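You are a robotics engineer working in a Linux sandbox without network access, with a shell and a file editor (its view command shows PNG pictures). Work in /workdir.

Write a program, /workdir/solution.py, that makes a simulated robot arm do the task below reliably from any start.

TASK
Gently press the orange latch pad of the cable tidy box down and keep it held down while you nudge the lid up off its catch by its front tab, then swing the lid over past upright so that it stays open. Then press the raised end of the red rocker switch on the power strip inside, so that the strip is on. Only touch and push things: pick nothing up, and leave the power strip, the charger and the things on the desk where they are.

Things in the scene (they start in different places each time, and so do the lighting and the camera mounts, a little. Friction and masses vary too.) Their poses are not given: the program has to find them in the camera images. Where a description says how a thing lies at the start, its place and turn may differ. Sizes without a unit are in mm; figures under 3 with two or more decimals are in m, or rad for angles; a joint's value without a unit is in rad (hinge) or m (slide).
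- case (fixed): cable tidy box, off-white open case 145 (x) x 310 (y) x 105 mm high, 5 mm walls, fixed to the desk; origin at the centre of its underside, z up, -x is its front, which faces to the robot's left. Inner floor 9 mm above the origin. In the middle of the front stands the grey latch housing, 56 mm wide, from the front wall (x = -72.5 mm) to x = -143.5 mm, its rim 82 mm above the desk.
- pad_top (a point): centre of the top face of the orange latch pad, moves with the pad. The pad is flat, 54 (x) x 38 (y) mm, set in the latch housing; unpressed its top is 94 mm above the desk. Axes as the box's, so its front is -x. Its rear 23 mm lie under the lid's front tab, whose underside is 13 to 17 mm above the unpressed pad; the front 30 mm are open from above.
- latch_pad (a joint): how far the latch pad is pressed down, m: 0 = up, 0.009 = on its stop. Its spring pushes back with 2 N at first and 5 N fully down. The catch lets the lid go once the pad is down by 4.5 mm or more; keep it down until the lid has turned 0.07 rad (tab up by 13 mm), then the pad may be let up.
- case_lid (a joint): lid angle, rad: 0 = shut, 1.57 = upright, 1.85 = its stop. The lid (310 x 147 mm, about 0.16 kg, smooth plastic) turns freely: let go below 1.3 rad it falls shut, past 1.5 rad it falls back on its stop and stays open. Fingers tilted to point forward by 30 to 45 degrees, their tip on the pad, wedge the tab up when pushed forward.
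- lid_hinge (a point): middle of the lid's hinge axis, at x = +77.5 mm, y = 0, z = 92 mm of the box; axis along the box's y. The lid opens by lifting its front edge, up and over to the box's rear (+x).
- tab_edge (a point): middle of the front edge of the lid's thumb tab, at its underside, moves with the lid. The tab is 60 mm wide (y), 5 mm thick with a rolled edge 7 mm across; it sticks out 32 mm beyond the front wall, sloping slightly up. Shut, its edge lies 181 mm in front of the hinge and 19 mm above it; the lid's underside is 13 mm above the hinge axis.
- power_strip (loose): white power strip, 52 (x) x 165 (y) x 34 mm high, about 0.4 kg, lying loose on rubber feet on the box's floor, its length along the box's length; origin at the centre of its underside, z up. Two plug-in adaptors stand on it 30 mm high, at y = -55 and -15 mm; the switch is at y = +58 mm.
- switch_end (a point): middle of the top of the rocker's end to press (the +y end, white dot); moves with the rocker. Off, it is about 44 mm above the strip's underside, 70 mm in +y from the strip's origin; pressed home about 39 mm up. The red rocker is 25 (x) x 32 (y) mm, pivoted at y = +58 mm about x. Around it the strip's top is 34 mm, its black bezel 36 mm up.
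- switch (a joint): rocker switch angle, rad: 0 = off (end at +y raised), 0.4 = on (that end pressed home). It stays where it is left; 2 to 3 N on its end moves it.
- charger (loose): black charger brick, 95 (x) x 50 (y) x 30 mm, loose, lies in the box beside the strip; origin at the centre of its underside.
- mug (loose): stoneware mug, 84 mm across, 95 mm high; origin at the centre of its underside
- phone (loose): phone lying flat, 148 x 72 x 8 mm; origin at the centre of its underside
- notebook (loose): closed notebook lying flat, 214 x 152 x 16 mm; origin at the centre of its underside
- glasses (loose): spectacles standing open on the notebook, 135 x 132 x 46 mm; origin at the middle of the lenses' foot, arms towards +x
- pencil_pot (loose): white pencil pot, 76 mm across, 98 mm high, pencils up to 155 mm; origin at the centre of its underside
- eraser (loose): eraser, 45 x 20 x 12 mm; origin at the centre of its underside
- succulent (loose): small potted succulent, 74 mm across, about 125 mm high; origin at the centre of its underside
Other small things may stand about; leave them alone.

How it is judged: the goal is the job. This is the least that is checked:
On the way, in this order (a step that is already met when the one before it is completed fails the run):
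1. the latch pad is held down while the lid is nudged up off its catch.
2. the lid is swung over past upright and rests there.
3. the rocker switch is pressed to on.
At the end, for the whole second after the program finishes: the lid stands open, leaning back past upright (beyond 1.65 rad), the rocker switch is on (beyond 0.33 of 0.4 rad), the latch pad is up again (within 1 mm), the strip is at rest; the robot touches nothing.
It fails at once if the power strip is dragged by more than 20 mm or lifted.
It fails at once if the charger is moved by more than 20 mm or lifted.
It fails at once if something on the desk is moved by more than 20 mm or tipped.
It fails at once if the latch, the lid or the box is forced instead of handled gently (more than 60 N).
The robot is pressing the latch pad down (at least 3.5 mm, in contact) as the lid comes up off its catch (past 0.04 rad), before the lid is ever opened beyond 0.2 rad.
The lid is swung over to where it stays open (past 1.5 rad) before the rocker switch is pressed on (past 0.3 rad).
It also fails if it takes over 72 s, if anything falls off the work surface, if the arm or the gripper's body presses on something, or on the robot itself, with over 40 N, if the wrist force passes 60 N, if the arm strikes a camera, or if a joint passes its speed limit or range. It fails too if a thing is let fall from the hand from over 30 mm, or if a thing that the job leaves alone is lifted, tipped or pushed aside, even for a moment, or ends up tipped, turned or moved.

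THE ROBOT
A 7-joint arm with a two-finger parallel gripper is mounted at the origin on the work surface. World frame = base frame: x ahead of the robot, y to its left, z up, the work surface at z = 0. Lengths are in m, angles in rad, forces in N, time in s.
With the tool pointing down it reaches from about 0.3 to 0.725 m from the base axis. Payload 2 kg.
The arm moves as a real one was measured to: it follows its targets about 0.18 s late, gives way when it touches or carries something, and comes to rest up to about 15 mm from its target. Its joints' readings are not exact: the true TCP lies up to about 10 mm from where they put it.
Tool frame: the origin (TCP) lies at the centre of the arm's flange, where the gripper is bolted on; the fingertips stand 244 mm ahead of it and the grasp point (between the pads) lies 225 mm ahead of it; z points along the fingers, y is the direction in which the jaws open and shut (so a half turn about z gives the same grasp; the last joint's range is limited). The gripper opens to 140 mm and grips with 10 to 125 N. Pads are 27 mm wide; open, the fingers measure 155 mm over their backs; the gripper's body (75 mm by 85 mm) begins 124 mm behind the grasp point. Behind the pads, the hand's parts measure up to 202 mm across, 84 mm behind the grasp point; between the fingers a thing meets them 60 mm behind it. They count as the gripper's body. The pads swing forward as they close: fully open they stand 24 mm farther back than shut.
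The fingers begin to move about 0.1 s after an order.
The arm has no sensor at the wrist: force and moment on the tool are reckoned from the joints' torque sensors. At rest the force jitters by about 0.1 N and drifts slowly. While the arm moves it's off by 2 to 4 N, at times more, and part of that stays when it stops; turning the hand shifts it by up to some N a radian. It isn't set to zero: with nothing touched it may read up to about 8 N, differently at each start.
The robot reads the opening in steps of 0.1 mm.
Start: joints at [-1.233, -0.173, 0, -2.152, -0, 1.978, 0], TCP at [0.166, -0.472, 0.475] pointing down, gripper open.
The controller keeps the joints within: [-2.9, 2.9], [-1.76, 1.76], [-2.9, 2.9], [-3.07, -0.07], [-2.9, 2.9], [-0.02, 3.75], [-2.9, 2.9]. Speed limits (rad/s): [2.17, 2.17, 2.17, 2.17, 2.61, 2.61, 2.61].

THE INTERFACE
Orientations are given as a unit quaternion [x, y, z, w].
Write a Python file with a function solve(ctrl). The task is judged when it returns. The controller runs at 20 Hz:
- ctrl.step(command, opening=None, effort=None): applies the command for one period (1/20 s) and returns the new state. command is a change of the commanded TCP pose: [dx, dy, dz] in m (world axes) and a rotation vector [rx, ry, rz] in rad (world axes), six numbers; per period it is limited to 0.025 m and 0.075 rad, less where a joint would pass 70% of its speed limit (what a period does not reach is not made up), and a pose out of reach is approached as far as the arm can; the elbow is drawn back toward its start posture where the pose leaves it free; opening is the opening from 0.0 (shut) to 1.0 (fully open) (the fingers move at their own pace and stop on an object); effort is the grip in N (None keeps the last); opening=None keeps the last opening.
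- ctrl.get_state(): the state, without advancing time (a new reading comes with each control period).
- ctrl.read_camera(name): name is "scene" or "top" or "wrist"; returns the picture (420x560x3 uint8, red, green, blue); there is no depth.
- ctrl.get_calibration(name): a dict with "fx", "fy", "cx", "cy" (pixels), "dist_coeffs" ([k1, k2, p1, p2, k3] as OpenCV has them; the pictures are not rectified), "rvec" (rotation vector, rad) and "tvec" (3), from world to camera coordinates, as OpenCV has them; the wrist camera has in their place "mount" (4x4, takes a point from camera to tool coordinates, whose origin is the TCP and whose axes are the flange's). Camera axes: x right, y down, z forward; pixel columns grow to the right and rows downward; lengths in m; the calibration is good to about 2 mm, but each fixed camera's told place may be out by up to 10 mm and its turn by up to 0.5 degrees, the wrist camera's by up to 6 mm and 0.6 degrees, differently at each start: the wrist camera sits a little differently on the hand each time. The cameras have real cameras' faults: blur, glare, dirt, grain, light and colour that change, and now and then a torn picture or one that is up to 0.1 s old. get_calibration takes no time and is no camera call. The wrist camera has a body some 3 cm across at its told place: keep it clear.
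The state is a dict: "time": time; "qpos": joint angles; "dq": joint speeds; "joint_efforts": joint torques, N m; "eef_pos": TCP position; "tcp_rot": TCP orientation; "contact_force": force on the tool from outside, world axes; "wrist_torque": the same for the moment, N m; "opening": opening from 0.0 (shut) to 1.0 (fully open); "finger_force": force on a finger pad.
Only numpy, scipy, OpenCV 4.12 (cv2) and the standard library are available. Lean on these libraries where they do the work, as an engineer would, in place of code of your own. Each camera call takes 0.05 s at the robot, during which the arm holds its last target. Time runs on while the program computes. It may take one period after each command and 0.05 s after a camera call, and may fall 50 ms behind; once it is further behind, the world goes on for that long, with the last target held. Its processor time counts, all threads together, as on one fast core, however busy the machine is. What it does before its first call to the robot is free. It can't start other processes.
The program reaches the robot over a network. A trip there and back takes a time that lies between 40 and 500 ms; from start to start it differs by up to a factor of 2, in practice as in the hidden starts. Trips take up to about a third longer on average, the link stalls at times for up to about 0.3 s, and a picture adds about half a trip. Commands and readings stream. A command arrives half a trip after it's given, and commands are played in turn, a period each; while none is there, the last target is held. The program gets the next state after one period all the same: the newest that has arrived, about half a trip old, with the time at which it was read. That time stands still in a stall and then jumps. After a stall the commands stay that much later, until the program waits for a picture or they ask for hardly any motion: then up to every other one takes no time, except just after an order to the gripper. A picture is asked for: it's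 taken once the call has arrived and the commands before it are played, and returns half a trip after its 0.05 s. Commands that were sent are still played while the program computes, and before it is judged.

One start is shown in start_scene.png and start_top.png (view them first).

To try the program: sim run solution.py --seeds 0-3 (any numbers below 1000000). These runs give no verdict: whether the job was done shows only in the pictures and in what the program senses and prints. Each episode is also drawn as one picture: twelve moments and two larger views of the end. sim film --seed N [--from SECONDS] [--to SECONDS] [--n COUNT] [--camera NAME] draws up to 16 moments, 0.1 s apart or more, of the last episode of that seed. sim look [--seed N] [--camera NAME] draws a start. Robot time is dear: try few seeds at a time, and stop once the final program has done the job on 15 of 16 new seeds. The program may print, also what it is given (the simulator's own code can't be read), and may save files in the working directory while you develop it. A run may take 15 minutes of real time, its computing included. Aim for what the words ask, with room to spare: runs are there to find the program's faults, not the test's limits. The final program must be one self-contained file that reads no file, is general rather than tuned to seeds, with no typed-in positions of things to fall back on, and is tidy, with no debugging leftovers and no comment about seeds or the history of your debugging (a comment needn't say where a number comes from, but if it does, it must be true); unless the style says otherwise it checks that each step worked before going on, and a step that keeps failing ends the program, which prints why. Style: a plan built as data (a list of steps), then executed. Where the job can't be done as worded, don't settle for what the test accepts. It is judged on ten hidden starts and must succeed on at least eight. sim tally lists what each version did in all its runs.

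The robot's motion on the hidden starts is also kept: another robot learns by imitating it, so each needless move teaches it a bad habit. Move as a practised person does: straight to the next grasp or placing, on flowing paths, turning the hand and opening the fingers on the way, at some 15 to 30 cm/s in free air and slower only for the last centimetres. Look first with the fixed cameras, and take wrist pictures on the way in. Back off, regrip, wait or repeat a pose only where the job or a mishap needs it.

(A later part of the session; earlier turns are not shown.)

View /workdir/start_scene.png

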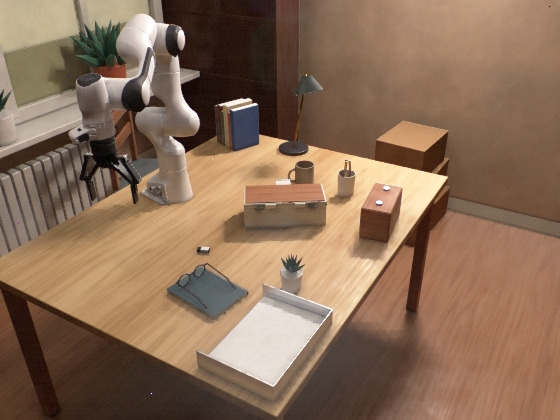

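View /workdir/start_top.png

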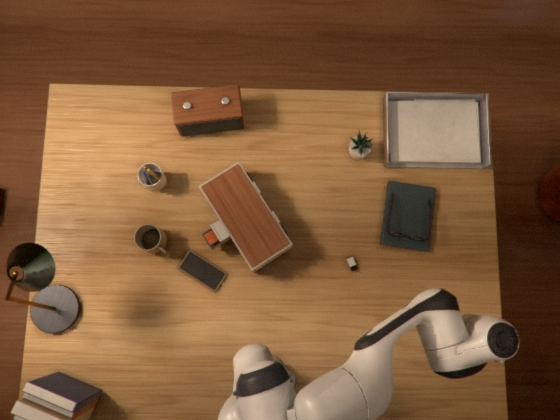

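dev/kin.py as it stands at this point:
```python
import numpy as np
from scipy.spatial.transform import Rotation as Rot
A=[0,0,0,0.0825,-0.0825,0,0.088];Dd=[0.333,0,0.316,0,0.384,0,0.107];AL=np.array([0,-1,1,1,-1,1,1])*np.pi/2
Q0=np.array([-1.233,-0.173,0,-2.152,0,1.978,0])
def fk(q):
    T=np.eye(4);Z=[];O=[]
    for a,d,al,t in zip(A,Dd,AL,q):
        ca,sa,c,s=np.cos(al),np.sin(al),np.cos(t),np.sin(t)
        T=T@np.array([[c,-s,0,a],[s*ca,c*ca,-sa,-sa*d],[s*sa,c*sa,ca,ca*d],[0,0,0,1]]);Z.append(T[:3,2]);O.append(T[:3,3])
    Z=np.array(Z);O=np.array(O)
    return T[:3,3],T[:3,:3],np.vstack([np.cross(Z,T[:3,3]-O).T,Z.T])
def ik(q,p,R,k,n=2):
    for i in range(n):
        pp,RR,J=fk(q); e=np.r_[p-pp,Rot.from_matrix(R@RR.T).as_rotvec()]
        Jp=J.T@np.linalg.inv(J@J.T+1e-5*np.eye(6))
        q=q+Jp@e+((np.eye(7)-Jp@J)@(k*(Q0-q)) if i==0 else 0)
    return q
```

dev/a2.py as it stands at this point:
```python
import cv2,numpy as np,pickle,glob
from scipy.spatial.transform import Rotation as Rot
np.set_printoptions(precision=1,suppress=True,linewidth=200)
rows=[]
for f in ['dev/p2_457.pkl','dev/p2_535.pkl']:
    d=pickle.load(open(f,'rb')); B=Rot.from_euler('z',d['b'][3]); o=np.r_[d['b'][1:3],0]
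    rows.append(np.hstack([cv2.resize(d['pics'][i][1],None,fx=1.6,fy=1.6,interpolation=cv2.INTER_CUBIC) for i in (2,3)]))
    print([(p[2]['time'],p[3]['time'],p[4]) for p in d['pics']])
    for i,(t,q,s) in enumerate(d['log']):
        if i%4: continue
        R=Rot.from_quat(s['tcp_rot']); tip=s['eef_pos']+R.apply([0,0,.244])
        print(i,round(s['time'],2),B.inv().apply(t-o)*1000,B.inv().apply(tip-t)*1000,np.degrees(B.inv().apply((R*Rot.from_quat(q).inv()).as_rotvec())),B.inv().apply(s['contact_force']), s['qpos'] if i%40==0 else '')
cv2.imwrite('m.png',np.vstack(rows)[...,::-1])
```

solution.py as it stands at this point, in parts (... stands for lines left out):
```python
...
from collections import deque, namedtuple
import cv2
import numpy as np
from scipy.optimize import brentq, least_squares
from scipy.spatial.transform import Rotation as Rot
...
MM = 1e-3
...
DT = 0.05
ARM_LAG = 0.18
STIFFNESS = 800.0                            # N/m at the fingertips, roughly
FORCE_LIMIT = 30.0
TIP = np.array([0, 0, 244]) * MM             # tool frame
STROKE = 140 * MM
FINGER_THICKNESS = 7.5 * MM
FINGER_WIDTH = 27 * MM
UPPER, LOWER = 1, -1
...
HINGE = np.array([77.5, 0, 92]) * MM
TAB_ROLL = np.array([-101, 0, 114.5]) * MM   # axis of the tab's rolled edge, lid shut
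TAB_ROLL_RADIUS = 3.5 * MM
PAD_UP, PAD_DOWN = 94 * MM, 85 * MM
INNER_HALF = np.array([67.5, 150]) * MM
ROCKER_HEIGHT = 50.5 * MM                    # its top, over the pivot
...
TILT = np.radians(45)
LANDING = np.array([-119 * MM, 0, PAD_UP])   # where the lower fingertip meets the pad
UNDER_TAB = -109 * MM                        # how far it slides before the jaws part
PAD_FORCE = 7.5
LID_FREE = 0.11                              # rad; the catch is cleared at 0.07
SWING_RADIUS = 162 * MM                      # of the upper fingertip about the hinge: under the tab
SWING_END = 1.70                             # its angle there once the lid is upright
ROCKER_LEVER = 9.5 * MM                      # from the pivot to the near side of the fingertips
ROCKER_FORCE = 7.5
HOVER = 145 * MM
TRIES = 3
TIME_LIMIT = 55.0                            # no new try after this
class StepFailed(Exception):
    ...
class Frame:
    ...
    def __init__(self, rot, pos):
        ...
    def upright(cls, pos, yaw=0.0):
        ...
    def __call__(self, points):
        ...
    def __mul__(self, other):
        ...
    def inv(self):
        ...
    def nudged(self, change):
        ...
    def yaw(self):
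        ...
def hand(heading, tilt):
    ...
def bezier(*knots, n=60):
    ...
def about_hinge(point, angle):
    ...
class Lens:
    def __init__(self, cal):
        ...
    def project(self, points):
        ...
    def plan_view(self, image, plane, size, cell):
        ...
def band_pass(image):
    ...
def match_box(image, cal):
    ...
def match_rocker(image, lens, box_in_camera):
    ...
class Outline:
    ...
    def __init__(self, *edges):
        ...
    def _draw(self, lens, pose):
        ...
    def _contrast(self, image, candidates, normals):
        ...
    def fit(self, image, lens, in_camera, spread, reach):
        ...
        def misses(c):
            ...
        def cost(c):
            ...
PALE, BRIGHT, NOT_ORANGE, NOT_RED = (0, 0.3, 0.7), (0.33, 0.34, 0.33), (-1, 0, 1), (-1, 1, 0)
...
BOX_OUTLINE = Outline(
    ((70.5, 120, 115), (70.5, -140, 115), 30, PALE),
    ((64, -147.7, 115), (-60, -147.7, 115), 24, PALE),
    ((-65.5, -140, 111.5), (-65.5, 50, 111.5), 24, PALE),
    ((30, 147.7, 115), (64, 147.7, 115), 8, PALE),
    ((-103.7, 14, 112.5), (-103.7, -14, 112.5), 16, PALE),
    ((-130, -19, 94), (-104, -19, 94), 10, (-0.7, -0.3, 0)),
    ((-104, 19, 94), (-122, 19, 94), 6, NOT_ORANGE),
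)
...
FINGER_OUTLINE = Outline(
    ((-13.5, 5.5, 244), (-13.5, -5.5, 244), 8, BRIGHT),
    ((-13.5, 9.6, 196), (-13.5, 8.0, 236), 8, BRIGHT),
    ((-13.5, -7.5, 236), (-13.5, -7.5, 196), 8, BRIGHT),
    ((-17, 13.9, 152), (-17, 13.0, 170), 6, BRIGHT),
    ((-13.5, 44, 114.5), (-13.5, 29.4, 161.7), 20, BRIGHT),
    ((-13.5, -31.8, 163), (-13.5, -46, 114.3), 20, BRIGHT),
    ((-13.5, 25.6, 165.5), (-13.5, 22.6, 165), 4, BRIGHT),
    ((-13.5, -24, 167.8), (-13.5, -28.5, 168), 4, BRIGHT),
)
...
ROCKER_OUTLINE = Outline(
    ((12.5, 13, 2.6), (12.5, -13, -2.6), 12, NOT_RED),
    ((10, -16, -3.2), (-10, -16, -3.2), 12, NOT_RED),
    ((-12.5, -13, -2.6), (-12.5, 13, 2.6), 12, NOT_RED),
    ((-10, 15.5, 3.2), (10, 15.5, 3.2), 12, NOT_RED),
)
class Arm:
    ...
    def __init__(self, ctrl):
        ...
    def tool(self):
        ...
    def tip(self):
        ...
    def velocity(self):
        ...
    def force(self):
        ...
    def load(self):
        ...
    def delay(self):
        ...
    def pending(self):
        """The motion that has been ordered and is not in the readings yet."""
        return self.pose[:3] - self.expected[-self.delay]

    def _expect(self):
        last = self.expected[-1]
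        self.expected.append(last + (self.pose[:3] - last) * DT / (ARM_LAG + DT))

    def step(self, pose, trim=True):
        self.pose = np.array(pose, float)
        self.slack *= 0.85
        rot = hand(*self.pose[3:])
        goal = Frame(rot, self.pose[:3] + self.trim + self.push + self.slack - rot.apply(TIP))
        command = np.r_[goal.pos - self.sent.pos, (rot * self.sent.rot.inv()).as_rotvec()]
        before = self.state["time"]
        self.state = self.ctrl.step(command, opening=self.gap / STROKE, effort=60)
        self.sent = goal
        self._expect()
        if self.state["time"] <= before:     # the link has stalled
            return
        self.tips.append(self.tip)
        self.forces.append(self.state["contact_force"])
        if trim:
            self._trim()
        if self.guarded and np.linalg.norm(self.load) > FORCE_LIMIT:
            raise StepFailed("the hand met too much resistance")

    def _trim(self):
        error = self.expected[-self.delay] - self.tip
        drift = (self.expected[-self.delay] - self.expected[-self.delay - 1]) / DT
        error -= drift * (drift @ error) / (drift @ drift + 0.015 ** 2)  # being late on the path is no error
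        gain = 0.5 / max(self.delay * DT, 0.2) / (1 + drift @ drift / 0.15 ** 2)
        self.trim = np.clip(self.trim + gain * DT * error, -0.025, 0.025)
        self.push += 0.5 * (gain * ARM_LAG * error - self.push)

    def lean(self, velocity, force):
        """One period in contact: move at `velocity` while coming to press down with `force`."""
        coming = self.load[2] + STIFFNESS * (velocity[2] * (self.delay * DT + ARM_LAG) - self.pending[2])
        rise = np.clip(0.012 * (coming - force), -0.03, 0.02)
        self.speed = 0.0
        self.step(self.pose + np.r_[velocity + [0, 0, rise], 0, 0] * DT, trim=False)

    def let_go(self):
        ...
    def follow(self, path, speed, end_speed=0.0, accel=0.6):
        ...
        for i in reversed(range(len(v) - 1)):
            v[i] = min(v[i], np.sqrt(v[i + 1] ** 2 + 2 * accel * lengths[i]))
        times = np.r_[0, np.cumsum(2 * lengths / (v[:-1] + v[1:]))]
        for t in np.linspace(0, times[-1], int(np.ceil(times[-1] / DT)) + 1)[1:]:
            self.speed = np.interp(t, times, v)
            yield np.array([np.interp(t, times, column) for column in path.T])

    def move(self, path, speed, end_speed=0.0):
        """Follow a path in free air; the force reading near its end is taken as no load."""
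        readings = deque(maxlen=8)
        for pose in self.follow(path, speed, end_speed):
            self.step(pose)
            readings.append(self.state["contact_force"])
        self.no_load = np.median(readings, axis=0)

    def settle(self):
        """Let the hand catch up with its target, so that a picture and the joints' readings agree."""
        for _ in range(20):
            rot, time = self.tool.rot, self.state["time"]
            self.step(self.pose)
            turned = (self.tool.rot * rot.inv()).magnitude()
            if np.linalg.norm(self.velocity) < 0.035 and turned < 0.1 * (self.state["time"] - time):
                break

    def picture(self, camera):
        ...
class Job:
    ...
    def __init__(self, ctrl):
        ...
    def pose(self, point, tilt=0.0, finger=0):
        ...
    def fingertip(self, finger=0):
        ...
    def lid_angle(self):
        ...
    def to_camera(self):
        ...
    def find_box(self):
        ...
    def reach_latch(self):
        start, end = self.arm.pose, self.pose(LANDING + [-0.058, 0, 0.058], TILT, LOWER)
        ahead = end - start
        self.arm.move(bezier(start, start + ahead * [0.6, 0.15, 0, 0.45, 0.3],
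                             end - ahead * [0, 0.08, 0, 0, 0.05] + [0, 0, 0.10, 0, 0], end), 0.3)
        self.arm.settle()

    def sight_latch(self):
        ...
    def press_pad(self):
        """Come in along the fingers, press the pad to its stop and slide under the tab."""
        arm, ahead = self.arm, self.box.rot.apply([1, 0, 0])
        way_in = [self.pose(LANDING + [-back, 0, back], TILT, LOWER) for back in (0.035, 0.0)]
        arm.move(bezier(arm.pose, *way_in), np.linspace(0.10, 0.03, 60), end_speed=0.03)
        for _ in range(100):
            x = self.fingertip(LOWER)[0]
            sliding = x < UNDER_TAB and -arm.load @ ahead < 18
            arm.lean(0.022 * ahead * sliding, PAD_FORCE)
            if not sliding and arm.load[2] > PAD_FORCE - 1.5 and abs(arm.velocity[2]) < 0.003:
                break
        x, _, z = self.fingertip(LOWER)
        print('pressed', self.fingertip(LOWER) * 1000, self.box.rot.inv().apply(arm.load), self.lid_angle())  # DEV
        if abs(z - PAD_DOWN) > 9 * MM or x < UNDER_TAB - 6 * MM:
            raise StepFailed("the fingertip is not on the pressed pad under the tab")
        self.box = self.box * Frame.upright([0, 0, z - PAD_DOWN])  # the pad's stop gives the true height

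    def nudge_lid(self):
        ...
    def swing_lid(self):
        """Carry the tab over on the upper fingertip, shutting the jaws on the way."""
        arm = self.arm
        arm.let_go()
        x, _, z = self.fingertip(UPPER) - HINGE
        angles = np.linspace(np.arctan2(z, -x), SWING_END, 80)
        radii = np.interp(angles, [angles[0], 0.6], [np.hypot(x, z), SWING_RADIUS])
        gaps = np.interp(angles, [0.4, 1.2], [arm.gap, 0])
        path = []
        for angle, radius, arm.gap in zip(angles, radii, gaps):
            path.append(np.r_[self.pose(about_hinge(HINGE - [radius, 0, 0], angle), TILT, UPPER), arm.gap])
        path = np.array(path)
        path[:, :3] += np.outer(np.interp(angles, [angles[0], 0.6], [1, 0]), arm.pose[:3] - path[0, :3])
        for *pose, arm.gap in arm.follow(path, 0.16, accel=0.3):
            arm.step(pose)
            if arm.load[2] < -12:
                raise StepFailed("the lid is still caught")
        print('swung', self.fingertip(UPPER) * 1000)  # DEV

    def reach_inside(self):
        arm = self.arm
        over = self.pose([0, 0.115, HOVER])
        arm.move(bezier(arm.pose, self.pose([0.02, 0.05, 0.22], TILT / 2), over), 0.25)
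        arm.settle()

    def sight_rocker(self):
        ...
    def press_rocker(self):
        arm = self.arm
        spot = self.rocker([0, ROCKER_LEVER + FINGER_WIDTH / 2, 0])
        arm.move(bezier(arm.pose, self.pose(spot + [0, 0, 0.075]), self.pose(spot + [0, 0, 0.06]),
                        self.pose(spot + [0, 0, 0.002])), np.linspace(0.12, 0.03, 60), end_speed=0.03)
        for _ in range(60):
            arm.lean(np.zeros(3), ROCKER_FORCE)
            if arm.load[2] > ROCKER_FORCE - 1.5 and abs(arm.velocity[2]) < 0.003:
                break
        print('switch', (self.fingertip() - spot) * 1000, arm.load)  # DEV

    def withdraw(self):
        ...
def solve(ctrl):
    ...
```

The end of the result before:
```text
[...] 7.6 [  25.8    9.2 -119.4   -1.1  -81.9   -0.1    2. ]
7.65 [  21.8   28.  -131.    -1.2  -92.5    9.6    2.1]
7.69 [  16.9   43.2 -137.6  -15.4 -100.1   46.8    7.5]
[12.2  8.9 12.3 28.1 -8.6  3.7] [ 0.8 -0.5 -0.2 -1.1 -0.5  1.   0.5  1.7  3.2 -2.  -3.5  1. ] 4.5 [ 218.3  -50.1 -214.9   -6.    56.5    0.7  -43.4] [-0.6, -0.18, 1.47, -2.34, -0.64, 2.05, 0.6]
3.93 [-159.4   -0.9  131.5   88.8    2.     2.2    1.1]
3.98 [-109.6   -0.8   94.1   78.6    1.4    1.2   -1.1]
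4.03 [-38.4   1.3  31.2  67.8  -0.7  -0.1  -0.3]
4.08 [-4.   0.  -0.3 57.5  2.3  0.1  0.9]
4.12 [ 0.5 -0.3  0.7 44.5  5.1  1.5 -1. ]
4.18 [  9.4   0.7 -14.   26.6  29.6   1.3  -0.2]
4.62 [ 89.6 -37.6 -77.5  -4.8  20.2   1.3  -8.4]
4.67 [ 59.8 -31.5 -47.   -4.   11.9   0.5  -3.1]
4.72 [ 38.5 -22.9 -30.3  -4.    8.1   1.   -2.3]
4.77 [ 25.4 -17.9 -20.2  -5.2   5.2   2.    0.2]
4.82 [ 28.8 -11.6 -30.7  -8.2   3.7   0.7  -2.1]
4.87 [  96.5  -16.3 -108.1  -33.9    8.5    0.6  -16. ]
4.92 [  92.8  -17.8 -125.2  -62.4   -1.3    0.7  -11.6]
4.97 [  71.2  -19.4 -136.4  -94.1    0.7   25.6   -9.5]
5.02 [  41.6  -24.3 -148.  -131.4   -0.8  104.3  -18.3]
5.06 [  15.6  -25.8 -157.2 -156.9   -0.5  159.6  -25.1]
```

```bash
cd /workdir; cat > dev/a7.py <<'E'
import pickle,sys;sys.path.insert(0,'dev')
from kin import *
from scipy.optimize import least_squares
np.set_printoptions(precision=3,suppress=True,linewidth=200)
d=pickle.load(open('dev/c2.pkl','rb'))
for l in d['log'][::10]: print(l['ph'],round(l['st']['time'],2),l['st']['qpos'])
def load(f):
    L=pickle.load(open(f,'rb'))['log']
    if isinstance(L[0],tuple): 
        return [(t-Rot.from_quat(q).apply([0,0,.244]),Rot.from_quat(q).as_matrix()) for t,q,s in L],np.array([l[2]['qpos'] for l in L])
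    p=L[0]['st']['eef_pos'].copy();R=Rot.from_quat(L[0]['st']['tcp_rot']);o=[]
    for l in L: p=p+l['cmd'][:3];R=Rot.from_rotvec(l['cmd'][3:])*R;o.append((p,R.as_matrix()))
    return o,np.array([l['st']['qpos'] for l in L])
Ds=[load(f) for f in ['dev/p2_457.pkl','dev/c1.pkl','dev/c2.pkl']]
def run(T,q,k,lim):
    o=[]
    for p,R in T:
        _,_,J=fk(q); n=np.linalg.svd(J)[2][-1]
        q=q+n*np.clip(n@(k*(Q0-q)),-lim,lim); q=ik(q,p,R,0); o.append(q)
    return np.array(o)
def f(x): return np.concatenate([run(T,Q[0],x[:7],x[7])[:-6,2]-Q[6:,2] for T,Q in Ds])
for x0 in ([.001,.01,.05,.01,.01,.01,.001,.01],[.001,.001,.034,.06,.04,.07,.02,.05]):
  r=least_squares(f,x0,x_scale=.01,max_nfev=15,bounds=(0,0.5)); print(r.x,np.sqrt(np.mean(r.fun**2)))
E
python3 dev/a7.py
```

```text
reach_latch 0.33 [-1.233 -0.174  0.    -2.151 -0.     1.978  0.   ]
reach_latch 0.83 [-1.222 -0.174  0.018 -2.151 -0.002  1.978 -0.003]
reach_latch 1.33 [-1.059 -0.295  0.173 -2.27  -0.086  1.978 -0.077]
reach_latch 1.83 [-0.794 -0.57   0.357 -2.504 -0.111  1.99  -0.107]
reach_latch 2.33 [-0.487 -0.703  0.554 -2.606 -0.111  2.006 -0.062]
reach_latch 2.83 [-0.276 -0.672  0.794 -2.597 -0.182  2.065  0.104]
reach_latch 3.33 [-0.329 -0.405  1.167 -2.454 -0.464  2.096  0.418]
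reach_latch 3.83 [-0.63  -0.168  1.511 -2.361 -0.659  2.053  0.608]
press_pad 4.72 [-0.575 -0.184  1.448 -2.337 -0.632  2.053  0.594]
press_pad 5.22 [-0.556 -0.192  1.39  -2.383 -0.635  2.093  0.588]
press_pad 5.71 [-0.675 -0.169  1.448 -2.411 -0.749  2.136  0.594]
press_pad 6.22 [-0.947 -0.192  1.675 -2.421 -0.733  2.253  0.599]
press_pad 6.72 [-0.959 -0.286  1.645 -2.462 -0.681  2.342  0.555]
press_pad 7.22 [-0.986 -0.346  1.654 -2.473 -0.627  2.403  0.514]
press_pad 7.71 [-1.023 -0.398  1.669 -2.479 -0.583  2.454  0.474]
nudge_lid 8.21 [-1.03  -0.437  1.679 -2.481 -0.54   2.471  0.446]
nudge_lid 8.72 [-1.005 -0.457  1.652 -2.481 -0.507  2.472  0.415]
swing_lid 9.22 [-0.97  -0.467  1.627 -2.482 -0.49   2.462  0.403]
swing_lid 9.72 [-0.947 -0.473  1.603 -2.482 -0.473  2.456  0.384]
swing_lid 10.21 [-0.794 -0.473  1.378 -2.472 -0.466  2.409  0.275]
swing_lid 10.72 [-0.725 -0.469  1.161 -2.431 -0.48   2.385  0.127]
swing_lid 11.22 [-0.761 -0.38   1.054 -2.367 -0.607  2.385  0.076]
reach_inside 11.72 [-0.804 -0.242  1.031 -2.303 -0.746  2.382  0.077]
reach_inside 12.22 [-0.658 -0.081  0.942 -2.144 -0.599  2.237 -0.012]
reach_inside 12.71 [-0.481  0.313  0.779 -1.821 -0.39   2.075 -0.193]
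reach_inside 13.21 [-0.348  0.437  0.647 -1.692 -0.301  2.039 -0.265]
press_rocker 14.03 [-0.23   0.391  0.497 -1.676 -0.213  2.022 -0.327]
press_rocker 14.52 [-0.165  0.411  0.424 -1.676 -0.207  2.041 -0.331]
press_rocker 15.03 [-0.087  0.472  0.332 -1.666 -0.195  2.099 -0.343]
press_rocker 15.53 [-0.027  0.521  0.26  -1.632 -0.173  2.118 -0.362]
press_rocker 16.03 [ 0.017  0.539  0.207 -1.632 -0.152  2.137 -0.375]
press_rocker 16.52 [ 0.05   0.542  0.167 -1.632 -0.129  2.143 -0.388]
press_rocker 17.03 [ 0.075  0.547  0.136 -1.632 -0.111  2.148 -0.399]
withdraw 17.53 [ 0.092  0.544  0.114 -1.632 -0.091  2.149 -0.414]
withdraw 18.02 [ 0.101  0.441  0.1   -1.594 -0.066  2.04  -0.433]
[0.001 0.01  0.05  0.01  0.01  0.01  0.001 0.01 ] 0.06855830251889393
[0.    0.03  0.033 0.    0.032 0.047 0.012 0.05 ] 0.018645355816862972
```

```bash
cd /workdir; cat > dev/model.py <<'E'
import sys;sys.path.insert(0,'dev')
from kin import *
KN=np.array([0,0.03,0.033,0,0.032,0.047,0.012])
Kq=np.array([40,30,50,25,35,25,10.]);Dq=np.array([4,6,5,5,3,2,1.])
def target(q,p,R):
    _,_,J=fk(q); n=np.linalg.svd(J)[2][-1]
    return ik(q+n*np.clip(n@(KN*(Q0-q)),-.05,.05),p,R,0)
def advance(q,v,qt,x,T=0.05,n=2,ext=None):
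    fr=x[:7];h=T/n
    for i in range(n):
        p,R,J=fk(q)
        K=np.diag(Kq)+J.T@np.diag([x[7]]*3+[x[8]]*3)@J; D=x[9]*np.diag(Dq)+J.T@np.diag([x[10]]*3+[x[11]]*3)@J
        M=x[12]*(J.T@np.diag([4,4,4,.05,.05,.02])@J+np.diag([.4,.6,.3,.3,.1,.1,.08]))
        A=M/h+D+h*K; b=M@v/h+K@(qt-q)
        if ext is not None: b=b+ext(p,R,J)
        v=v.copy()
        for it in range(12):
            for j in range(7):
                r=b[j]-A[j]@v+A[j,j]*v[j]; v[j]=(max(r-fr[j],0)+min(r+fr[j],0))/A[j,j]
        q=q+h*v
    return q,v
E
cat > dev/a8.py <<'E'
exec(open('dev/a7.py').read().split('Ds=')[0].replace("for l in d['log'][::10]: print","if 0: print"))
from model import *
from multiprocessing import Pool
def prep(f,N):
    T,Q=load(f); L=pickle.load(open(f,'rb'))['log']; t=np.array([(l[2] if isinstance(l,tuple) else l['st'])['time'] for l in L])[:N]
    q=Q[0];QT=[]
    for i,(p,R) in enumerate(T[:N]):
        q=target(q,p,R)
        if i+7<len(Q):
            n=np.linalg.svd(fk(q)[2])[2][-1]; q=ik(q+0.1*n*(n@(Q[i+7]-q)),p,R,0)
        QT.append(q)
    return t,np.array(QT),Q[:N]
Ds=[prep('dev/p2_457.pkl',334),prep('dev/p2_535.pkl',334),prep('dev/c2.pkl',118)]
def tip(q): p,R,_=fk(q); return np.r_[p+R[:,2]*.244,R[:,2]*.1]
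def sim(x,D,dl):
    t,QT,Q=D; g=np.arange(t[0]-.05,t[-1]+.1,.05); q=Q[0].copy();v=np.zeros(7);o=[]
    for s in g:
        o.append(q); qt=np.array([np.interp(s-dl,t,c) for c in QT.T]); q,v=advance(q,v,qt,x,n=1)
    o=np.array(o); o=np.array([np.interp(t,g,c) for c in o.T]).T
    return np.array([tip(a)-tip(b) for a,b in zip(o,Q)])*1000
def f(x): return np.concatenate([sim(x,D,dl).ravel() for D,dl in zip(Ds,x[13:])])
x0=np.array([1,1,1,1,.6,.5,.4,600,15,1,37,2,1,.2,.25,.25])
with Pool(4) as P:
    r=least_squares(f,x0,x_scale=x0,diff_step=.03,max_nfev=12,bounds=(0,np.inf),loss='soft_l1',workers=P.map)
print(r.x.round(3).tolist()); 
for D,dl in zip(Ds,r.x[13:]): e=sim(r.x,D,dl); print(np.sqrt((e**2).mean(0)),np.sqrt((e[-int(len(e)*.5):]**2).mean(0)))
E
OMP_NUM_THREADS=1 OPENBLAS_NUM_THREADS=1 timeout 900 python3 dev/a8.py
```

```text
[1.068, 1.09, 0.551, 1.819, 1.104, 0.338, 0.666, 443.299, 18.573, 0.879, 27.431, 1.914, 1.174, 0.187, 0.221, 0.218]
[2.268 0.848 1.235 0.206 0.211 0.155] [1.635 0.778 1.25  0.218 0.186 0.156]
[1.882 1.149 2.309 0.367 0.256 0.176] [1.03  1.377 2.442 0.277 0.271 0.187]
[2.722 2.903 4.86  1.222 0.992 1.363] [2.836 4.066 6.767 1.581 1.277 1.879]
```

```bash
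cd /workdir; cat > dev/fake.py <<'E'
import sys;sys.path.insert(0,'dev');sys.path.insert(0,'.')
from model import *
import pickle
X=np.array([1.068,1.09,0.551,1.819,1.104,0.338,0.666,443.3,18.57,0.879,27.4,1.914,1.174])
CAL=pickle.load(open('dev/c2.pkl','rb'))['cal']
class Fake:
    def __init__(s,rng,delay):
        s.x=X.copy(); s.x[:7]*=rng.uniform(.7,1.4,7); s.q=Q0.copy();s.qt=Q0.copy();s.v=np.zeros(7);s.p,R,_=fk(Q0);s.R=Rot.from_matrix(R)
        s.delay=delay;s.queue=[Q0]*delay;s.t=0;s.H=[];s.phase='';s.gap=1;s.rng=rng
    def get_calibration(s,n): return CAL[n]
    def get_state(s):
        p,R,_=fk(s.q); return dict(time=s.t,qpos=s.q,dq=s.v,eef_pos=p,tcp_rot=Rot.from_matrix(R).as_quat(),contact_force=np.zeros(3),opening=s.gap)
    def tick(s):
        s.queue.append(s.qt); s.q,s.v=advance(s.q,s.v,s.queue.pop(0),s.x,n=1); s.t+=.05
        p,R,_=fk(s.q); s.H.append((s.phase,s.t,p+R[:,2]*.244,s.q,s.v,R))
    def step(s,c,opening=None,effort=None):
        s.p=s.p+c[:3];s.R=Rot.from_rotvec(c[3:])*s.R;s.qt=target(s.qt,s.p,s.R.as_matrix());s.gap=opening;s.tick();return s.get_state()
    def read_camera(s,n):
        s.pic=len(s.H)+s.delay-1
        for i in range(round(1+1.5*(s.delay-0.5))): s.tick()
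E
cat > dev/tune.py <<'E'
from fake import *
import solution as S
from multiprocessing import Pool
np.set_printoptions(precision=2,suppress=True,linewidth=200)
class Done(Exception): pass
def trial(a):
    seed,cfg=a; S.__dict__.update(cfg)
    rng=np.random.default_rng(seed); c=Fake(rng,rng.choice([3,4,5])); al=np.radians(rng.uniform(3,39))
    pad=np.array([rng.uniform(.44,.6),rng.uniform(-.1,.14),0]); box=S.Frame.upright(pad+.107*np.array([np.sin(al),-np.cos(al),0]),al-np.pi/2)
    j=S.Job(c); arm=j.arm; arm.picture('top'); j.box=box*S.Frame.upright(rng.normal(0,.009,3)*[1,1,.6],rng.normal(0,.015))
    def pic():
        arm.picture('wrist'); h=c.H; return np.linalg.norm(h[c.pic][2]-h[c.pic-2][2])*1000
    c.phase='reach'; j.reach_latch(); m1=pic(); t1=c.t; j.box=box
    def lean(*a): 
        arm.step(arm.pose+np.r_[a[0]+[0,0,-.02],0,0]*.05,trim=False)
        if j.fingertip(S.LOWER)[2]<zz[0] and zz[1] or j.fingertip()[2]<zz[0]: raise Done
    arm.lean=lean; zz=[.094,True]; c.phase='in'
    try: j.press_pad()
    except Done: pass
    e1=(j.fingertip(S.LOWER)-S.LANDING)*1000; t2=c.t
    P=np.array([box.inv()(h[2]) for h in c.H if h[0]=='in']); Q=np.array([h[3] for h in c.H]); 
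    low=min([h[2][2] for h in c.H if h[0]=='reach' and box.inv()(h[2])[0]>-.13])
    arm.move(S.bezier(arm.pose,j.pose(np.array([-.11,0,.085]),S.TILT,S.LOWER)),.02); arm.gap=.035
    for i in range(25): arm.step(arm.pose)
    c.phase='swing'; n0=len(c.H); j.swing_lid(); t3=c.t; c.phase='inside'; j.reach_inside(); m2=pic(); t4=c.t
    U=np.array([box.inv()(h[2]+h[5][:,1]*.0075)-S.HINGE for h in c.H[n0:]]); an=np.arctan2(U[:,2],-U[:,0]); k=(an>1.0)&(np.arange(len(an))<=an.argmax()); r=np.hypot(U[k,0],U[k,2])*1000
    j.rocker=S.Frame.upright([rng.uniform(-.02,.02),rng.uniform(.09,.115),.0505]); zz[:]=[.054,False]; c.phase='rock'
    try: j.press_rocker()
    except Done: pass
    e2=(j.fingertip()-j.rocker([0,S.ROCKER_LEVER+.0135,0]))*1000
    V=np.array([h[4] for h in c.H]); 
    return [m1,e1[0],e1[1],m2,e2[0],e2[1],t1,t2-t1,t4-t3,c.t-t4,np.abs(Q[:,2]).max(),Q[:,3].min(),max(h[3][3] for h in c.H),np.abs(V).max(),low*1000,r.min(),r.max(),an.max()]
def report(cfg,n=32):
    with Pool(4) as P: R=np.array(P.map(trial,[(i,cfg) for i in range(n)]))
    print(cfg); print('  '.join('%s %.2f/%.2f/%.2f'%(k,v.min(),np.sqrt((v**2).mean()),v.max()) for k,v in zip('pic1 ex ey pic2 rx ry t1 tin tins trock q3 q4min q4max dq low rmin rmax ang'.split(),R.T)))
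if __name__=='__main__':
    for c in sys.argv[1:] or ['{}']: report(eval(c))
E
export OMP_NUM_THREADS=1 OPENBLAS_NUM_THREADS=1; time python3 dev/tune.py
```

```text
swung [ 77.09  -7.11 248.83]
swung [ 71.76 -10.2  256.95]
swung [ 77.8   -8.48 248.41]
swung [ 85.89  -3.52 251.97]
swung [ 85.53  -8.34 251.28]
swung [ 71.69  -8.59 255.8 ]
swung [ 83.81  -8.37 256.1 ]
swung [ 86.84  -3.11 252.04]
swung [ 74.67  -5.39 248.81]
swung [ 73.79  -8.95 257.65]
swung [ 77.79  -8.58 250.03]
swung [ 85.06  -3.42 251.03]
swung [ 70.75 -12.16 252.72]
swung [ 85.38  -2.8  251.21]
swung [ 73.28 -14.03 251.46]
swung [ 84.77 -11.72 250.33]
swung [ 77.78 -11.15 252.09]
swung [ 82.13 -10.93 250.27]
swung [ 80.94  -2.71 249.96]
swung [ 76.37  -8.4  257.91]
swung [ 74.02  -9.58 252.96]
swung [ 83.5   -2.93 250.34]
swung [ 82.76  -8.11 256.25]
swung [ 81.16  -2.18 252.96]
swung [ 75.01 -12.26 256.6 ]
swung [ 80.62  -2.09 252.2 ]
swung [ 85.83  -9.6  249.59]
swung [ 76.29 -10.57 250.04]
swung [ 79.65  -3.88 252.21]
swung [ 83.35  -5.64 250.34]
swung [ 84.38  -8.07 252.12]
swung [ 76.57  -6.75 252.44]
{}
pic1 0.84/2.44/4.14  ex -2.99/2.25/4.76  ey -9.12/2.36/6.05  pic2 0.65/2.22/3.67  rx -1.74/0.82/1.73  ry -0.47/1.77/3.69  t1 3.40/4.00/4.55  tin 1.70/2.06/2.40  tins 1.85/2.06/2.30  trock 2.10/2.31/2.50  q3 0.65/0.92/1.34  q4min -2.79/2.43/-2.16  q4max -1.95/1.56/-1.01  dq 1.09/1.25/1.39  low 185.60/205.12/222.53  rmin 152.95/157.39/159.83  rmax 159.25/164.26/170.85  ang 1.63/1.67/1.70

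real	0m3.026s
user	0m9.962s
sys	0m0.172s
```

```bash
cd /workdir; python3 - <<'E'
s=open('solution.py').read()
s=s.replace('''    def move(self, path, speed, end_speed=0.0):''','''    def move(self, path, speed, end_speed=0.0, trim=False):''').replace('''            self.step(pose)
            readings''','''            self.step(pose, trim)
            readings''').replace('''            self.step(self.pose)
            turned''','''            self.step(self.pose)
            turned''').replace('def step(self, pose, trim=True)','def step(self, pose, trim=False)').replace(', 0, 0] * DT, trim=False)',', 0, 0] * DT)').replace('end_speed=0.03)','end_speed=0.03, trim=True)').replace('            arm.step(pose)\n','            arm.step(pose, trim=True)\n')
s=s.replace('gain = 0.5 /','gain = GI /').replace('gain * ARM_LAG * error','gain * GP * error').replace("< 0.035 and","< VS and")
s=s.replace('''        self.arm.move(bezier(start, start + ahead * [0.6, 0.15, 0, 0.45, 0.3],
                             end - ahead * [0, 0.08, 0, 0, 0.05] + [0, 0, 0.10, 0, 0], end), 0.3)''','''        first = start + [A1, A2, A3, A4 * ahead[3], 0]
        second = end + [B1, B2, B3, -B4 * ahead[3], -B5 * TILT]
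        self.arm.move(bezier(start, first, second, end), 0.3)''')
s=s.replace('TRIES = 3','GI,GP,VS=0.5,0.18,0.035\nA1,A2,A3,A4,B1,B2,B3,B4,B5=.35,.05,0,.45,.1,-.15,.08,0,.3\nTRIES = 3')
open('solution.py','w').write(s)
E
sed -i 's/^class Done/S.print=lambda *a:None\nclass Done/' dev/tune.py
export OMP_NUM_THREADS=1 OPENBLAS_NUM_THREADS=1; python3 dev/tune.py '{}' 'dict(A1=.45,A2=0)' 'dict(A1=.45,A2=-.05,B1=.2)' 'dict(A1=.4,A2=0,A3=-.03,B1=.15,B2=-.1,B5=.6)' 'dict(A1=.4,A2=0,B1=.15,B2=-.1,B5=.6,A4=.2)'  'dict(A1=.4,A2=0,B1=.15,B2=-.1,B5=.6,A4=.7)' 'dict(GI=.3)' 'dict(GI=.4,GP=.3)' 'dict(GI=.5,GP=.3)' 'dict(GI=.3,GP=.5)' 'dict(GI=0)'
```

```text
{}
pic1 0.58/2.22/3.33  ex -2.73/1.91/4.72  ey -5.61/2.08/3.26  pic2 0.27/0.96/1.66  rx -1.56/0.90/2.27  ry -0.48/2.94/5.41  t1 3.55/4.12/4.75  tin 1.80/2.03/2.35  tins 1.85/2.01/2.15  trock 2.15/2.30/2.50  q3 0.42/0.68/0.96  q4min -2.77/2.35/-2.15  q4max -1.97/1.58/-1.08  dq 1.09/1.26/1.42  low 159.86/177.50/198.33  rmin 152.74/157.38/160.27  rmax 159.63/164.10/170.43  ang 1.63/1.67/1.70
{'A1': 0.45, 'A2': 0}
pic1 0.47/2.21/3.80  ex -2.02/1.85/5.12  ey -5.96/2.10/3.17  pic2 0.32/0.97/1.68  rx -1.55/0.89/2.22  ry -0.53/2.90/5.40  t1 3.75/4.29/4.95  tin 1.80/2.02/2.35  tins 1.85/2.01/2.15  trock 2.15/2.29/2.45  q3 0.34/0.60/0.85  q4min -2.77/2.35/-2.15  q4max -1.95/1.58/-1.08  dq 1.09/1.27/1.43  low 159.22/176.42/199.05  rmin 153.02/157.39/159.80  rmax 159.70/163.95/170.40  ang 1.63/1.67/1.71
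{'A1': 0.45, 'A2': -0.05, 'B1': 0.2}
pic1 1.06/2.02/3.20  ex -1.49/2.13/6.75  ey -6.11/2.23/1.06  pic2 0.35/0.99/1.71  rx -1.55/0.85/2.18  ry -0.44/2.99/5.68  t1 4.05/4.52/4.95  tin 1.90/2.03/2.25  tins 1.85/2.01/2.15  trock 2.15/2.30/2.45  q3 0.25/0.48/0.73  q4min -2.76/2.35/-2.15  q4max -1.85/1.54/-1.08  dq 1.09/1.27/1.45  low 154.48/171.75/191.73  rmin 153.52/157.44/159.81  rmax 160.01/163.71/170.33  ang 1.63/1.67/1.71
{'A1': 0.4, 'A2': 0, 'A3': -0.03, 'B1': 0.15, 'B2': -0.1, 'B5': 0.6}
pic1 0.46/2.36/3.32  ex -2.35/2.12/6.23  ey -5.94/1.94/2.09  pic2 0.33/0.97/1.69  rx -1.56/0.88/2.20  ry -0.52/2.91/5.58  t1 3.80/4.31/4.95  tin 1.80/2.03/2.25  tins 1.85/2.01/2.15  trock 2.15/2.29/2.45  q3 0.34/0.59/0.86  q4min -2.77/2.35/-2.15  q4max -1.97/1.58/-1.08  dq 1.09/1.27/1.43  low 159.80/177.88/198.46  rmin 153.00/157.45/159.82  rmax 160.12/163.92/170.36  ang 1.63/1.67/1.71
{'A1': 0.4, 'A2': 0, 'B1': 0.15, 'B2': -0.1, 'B5': 0.6, 'A4': 0.2}
pic1 0.49/2.35/3.20  ex -2.43/2.02/6.28  ey -6.27/2.07/1.64  pic2 0.34/0.97/1.69  rx -1.52/0.88/2.19  ry -0.51/2.91/5.60  t1 3.80/4.31/4.95  tin 1.85/2.03/2.25  tins 1.85/2.01/2.15  trock 2.15/2.29/2.45  q3 0.34/0.58/0.83  q4min -2.77/2.35/-2.15  q4max -1.97/1.58/-1.08  dq 1.09/1.27/1.43  low 160.29/179.27/198.74  rmin 153.09/157.47/159.83  rmax 160.38/163.90/170.36  ang 1.63/1.67/1.71
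{'A1': 0.4, 'A2': 0, 'B1': 0.15, 'B2': -0.1, 'B5': 0.6, 'A4': 0.7}
pic1 0.34/2.45/3.47  ex -2.16/2.17/6.03  ey -5.42/1.86/2.13  pic2 0.30/0.97/1.68  rx -1.54/0.89/2.23  ry -0.53/2.88/5.54  t1 3.80/4.31/4.95  tin 1.80/2.03/2.25  tins 1.85/2.01/2.15  trock 2.15/2.29/2.45  q3 0.35/0.62/0.90  q4min -2.78/2.35/-2.15  q4max -1.97/1.58/-1.08  dq 1.09/1.27/1.47  low 160.06/178.75/199.84  rmin 152.84/157.42/159.78  rmax 160.01/163.96/170.37  ang 1.63/1.67/1.71
{'GI': 0.3}
pic1 0.58/2.22/3.33  ex -2.71/2.14/4.08  ey -11.13/3.43/4.56  pic2 0.29/0.96/1.65  rx -2.75/1.50/3.29  ry -2.10/2.04/5.00  t1 3.55/4.12/4.75  tin 1.75/2.03/2.25  tins 1.85/2.01/2.15  trock 2.15/2.25/2.40  q3 0.42/0.68/0.96  q4min -2.77/2.35/-2.15  q4max -1.99/1.59/-1.09  dq 1.09/1.26/1.42  low 159.86/177.50/198.33  rmin 154.70/158.43/161.12  rmax 159.65/164.22/170.66  ang 1.63/1.67/1.70
{'GI': 0.4, 'GP': 0.3}
pic1 0.58/2.22/3.33  ex -2.73/1.84/3.81  ey -5.96/2.19/3.16  pic2 0.27/0.96/1.66  rx -1.71/0.99/2.52  ry -0.72/2.46/4.91  t1 3.55/4.12/4.75  tin 1.80/2.02/2.30  tins 1.85/2.01/2.15  trock 2.15/2.28/2.45  q3 0.42/0.68/0.96  q4min -2.77/2.35/-2.15  q4max -1.97/1.58/-1.08  dq 1.09/1.26/1.42  low 159.86/177.50/198.33  rmin 153.56/157.63/159.97  rmax 159.46/164.00/170.34  ang 1.63/1.67/1.70
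{'GI': 0.5, 'GP': 0.3}
pic1 0.58/2.22/3.33  ex -5.52/2.63/4.33  ey -5.09/1.81/3.94  pic2 0.27/0.96/1.66  rx -3.20/1.02/2.21  ry -0.74/2.70/5.32  t1 3.55/4.12/4.75  tin 1.75/2.01/2.30  tins 1.85/2.01/2.15  trock 2.15/2.30/2.50  q3 0.42/0.68/0.96  q4min -2.78/2.35/-2.15  q4max -1.96/1.58/-1.07  dq 1.09/1.26/1.42  low 159.86/177.50/198.33  rmin 152.93/157.05/159.56  rmax 159.49/163.84/170.10  ang 1.63/1.67/1.70
{'GI': 0.3, 'GP': 0.5}
pic1 0.58/2.22/3.33  ex -4.25/2.36/4.93  ey -6.29/2.38/4.22  pic2 0.28/0.96/1.66  rx -1.76/1.14/2.83  ry -1.30/2.19/4.57  t1 3.55/4.12/4.75  tin 1.80/2.03/2.25  tins 1.85/2.01/2.15  trock 2.15/2.27/2.45  q3 0.42/0.68/0.96  q4min -2.77/2.35/-2.15  q4max -1.97/1.58/-1.08  dq 1.09/1.26/1.42  low 159.86/177.50/198.33  rmin 154.22/157.80/159.77  rmax 159.23/163.87/170.22  ang 1.63/1.67/1.70
{'GI': 0}
pic1 0.58/2.22/3.33  ex -2.96/5.97/11.49  ey -12.26/6.19/8.16  pic2 0.34/0.97/1.65  rx -4.19/2.68/4.70  ry -5.34/2.61/4.30  t1 3.55/4.12/4.75  tin 1.85/2.10/2.35  tins 1.85/2.01/2.15  trock 2.05/2.23/2.35  q3 0.42/0.68/0.96  q4min -2.77/2.35/-2.15  q4max -1.98/1.60/-1.11  dq 1.09/1.26/1.42  low 159.86/177.50/198.33  rmin 156.19/159.14/162.41  rmax 158.95/163.81/170.39  ang 1.64/1.67/1.69
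```

```bash
cd /workdir; python3 - <<'E'
s=open('solution.py').read()
s=s.replace("self.pose([0, 0.115, HOVER])","self.pose([0, HY, HOVER])").replace("self.pose([0.02, 0.05, 0.22], TILT / 2), over)","self.pose([0.01, C1, C2], TILT * C3), over)")
s=s.replace("[0, 0, 0.075]), self.pose(spot + [0, 0, 0.06])","[0, 0, D1]), self.pose(spot + [0, 0, D2])").replace("np.linspace(0.12, 0.03, 60)","np.linspace(D3, 0.03, 60)")
s=s.replace("GI,GP,VS=0.5,0.18,0.035","GI,GP,VS=0.4,0.28,0.035\nHY,C1,C2,C3,D1,D2,D3=.125,.05,.22,.5,.075,.06,.12").replace("=.35,.05,0,.45,.1,-.15,.08,0,.3","=.42,0,0,.45,.15,-.15,.09,0,.3")
open('solution.py','w').write(s)
E
export OMP_NUM_THREADS=1 OPENBLAS_NUM_THREADS=1; python3 dev/tune.py '{}' 'dict(HY=.135)' 'dict(C1=.11,C3=.2)' 'dict(C1=.11,C3=.2,D1=.085,D2=.08)' 'dict(C1=.11,C3=.2,D3=.08)' 'dict(C1=.11,C3=.2,GI=.3,GP=.35)' 'dict(C1=.11,C3=.2,VS=.06)' 'dict(C1=.11,C3=.2,VS=.02)' | cut -c1-215
```

```text
{}
pic1 0.10/2.13/3.55  ex -2.12/2.22/5.69  ey -6.22/2.17/1.32  pic2 0.36/0.97/1.67  rx -1.84/0.86/2.19  ry -0.26/2.20/5.32  t1 3.85/4.33/4.90  tin 1.80/2.02/2.25  tins 1.85/2.02/2.15  trock 2.10/2.26/2.40  q3 0.31/0.5
{'HY': 0.135}
pic1 0.10/2.13/3.55  ex -2.12/2.22/5.69  ey -6.22/2.17/1.32  pic2 0.29/0.91/1.62  rx -2.15/1.01/0.41  ry -3.10/1.14/2.51  t1 3.85/4.33/4.90  tin 1.80/2.02/2.25  tins 1.85/2.02/2.15  trock 2.15/2.28/2.45  q3 0.31/0.5
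{'C1': 0.11, 'C3': 0.2}
pic1 0.10/2.13/3.55  ex -2.12/2.22/5.69  ey -6.22/2.17/1.32  pic2 0.74/1.26/1.78  rx -1.86/0.89/2.13  ry -0.26/2.04/5.16  t1 3.85/4.33/4.90  tin 1.80/2.02/2.25  tins 1.85/2.01/2.15  trock 2.10/2.26/2.40  q3 0.31/0.5
{'C1': 0.11, 'C3': 0.2, 'D1': 0.085, 'D2': 0.08}
pic1 0.10/2.13/3.55  ex -2.12/2.22/5.69  ey -6.22/2.17/1.32  pic2 0.74/1.26/1.78  rx -1.72/0.96/2.08  ry -0.40/2.25/5.90  t1 3.85/4.33/4.90  tin 1.80/2.02/2.25  tins 1.85/2.01/2.15  trock 2.30/2.44/2.60  q3 0.31/0.5
{'C1': 0.11, 'C3': 0.2, 'D3': 0.08}
pic1 0.10/2.13/3.55  ex -2.12/2.22/5.69  ey -6.22/2.17/1.32  pic2 0.74/1.26/1.78  rx -1.48/0.92/2.52  ry -0.50/2.48/5.84  t1 3.85/4.33/4.90  tin 1.80/2.02/2.25  tins 1.85/2.01/2.15  trock 2.45/2.60/2.80  q3 0.31/0.5
{'C1': 0.11, 'C3': 0.2, 'GI': 0.3, 'GP': 0.35}
pic1 0.10/2.13/3.55  ex -1.88/2.02/4.24  ey -9.17/2.88/1.77  pic2 0.73/1.26/1.77  rx -2.02/1.03/1.77  ry -0.46/1.88/4.98  t1 3.85/4.33/4.90  tin 1.85/2.03/2.20  tins 1.85/2.01/2.15  trock 2.10/2.25/2.40  q3 0.31/0.5
{'C1': 0.11, 'C3': 0.2, 'VS': 0.06}
pic1 0.10/2.14/3.55  ex -2.09/2.24/5.77  ey -6.25/2.19/1.32  pic2 0.99/1.46/1.95  rx -1.98/0.91/2.14  ry -0.24/2.06/5.44  t1 3.75/4.28/4.90  tin 1.80/2.02/2.25  tins 1.80/1.97/2.10  trock 2.10/2.26/2.40  q3 0.31/0.5
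{'C1': 0.11, 'C3': 0.2, 'VS': 0.02}
pic1 0.44/2.00/3.55  ex -2.12/2.15/5.62  ey -6.20/2.17/1.32  pic2 0.48/0.99/1.51  rx -1.77/0.86/2.11  ry -0.28/2.01/4.83  t1 3.85/4.37/5.05  tin 1.80/2.02/2.25  tins 1.90/2.06/2.20  trock 2.10/2.26/2.40  q3 0.31/0.5
```

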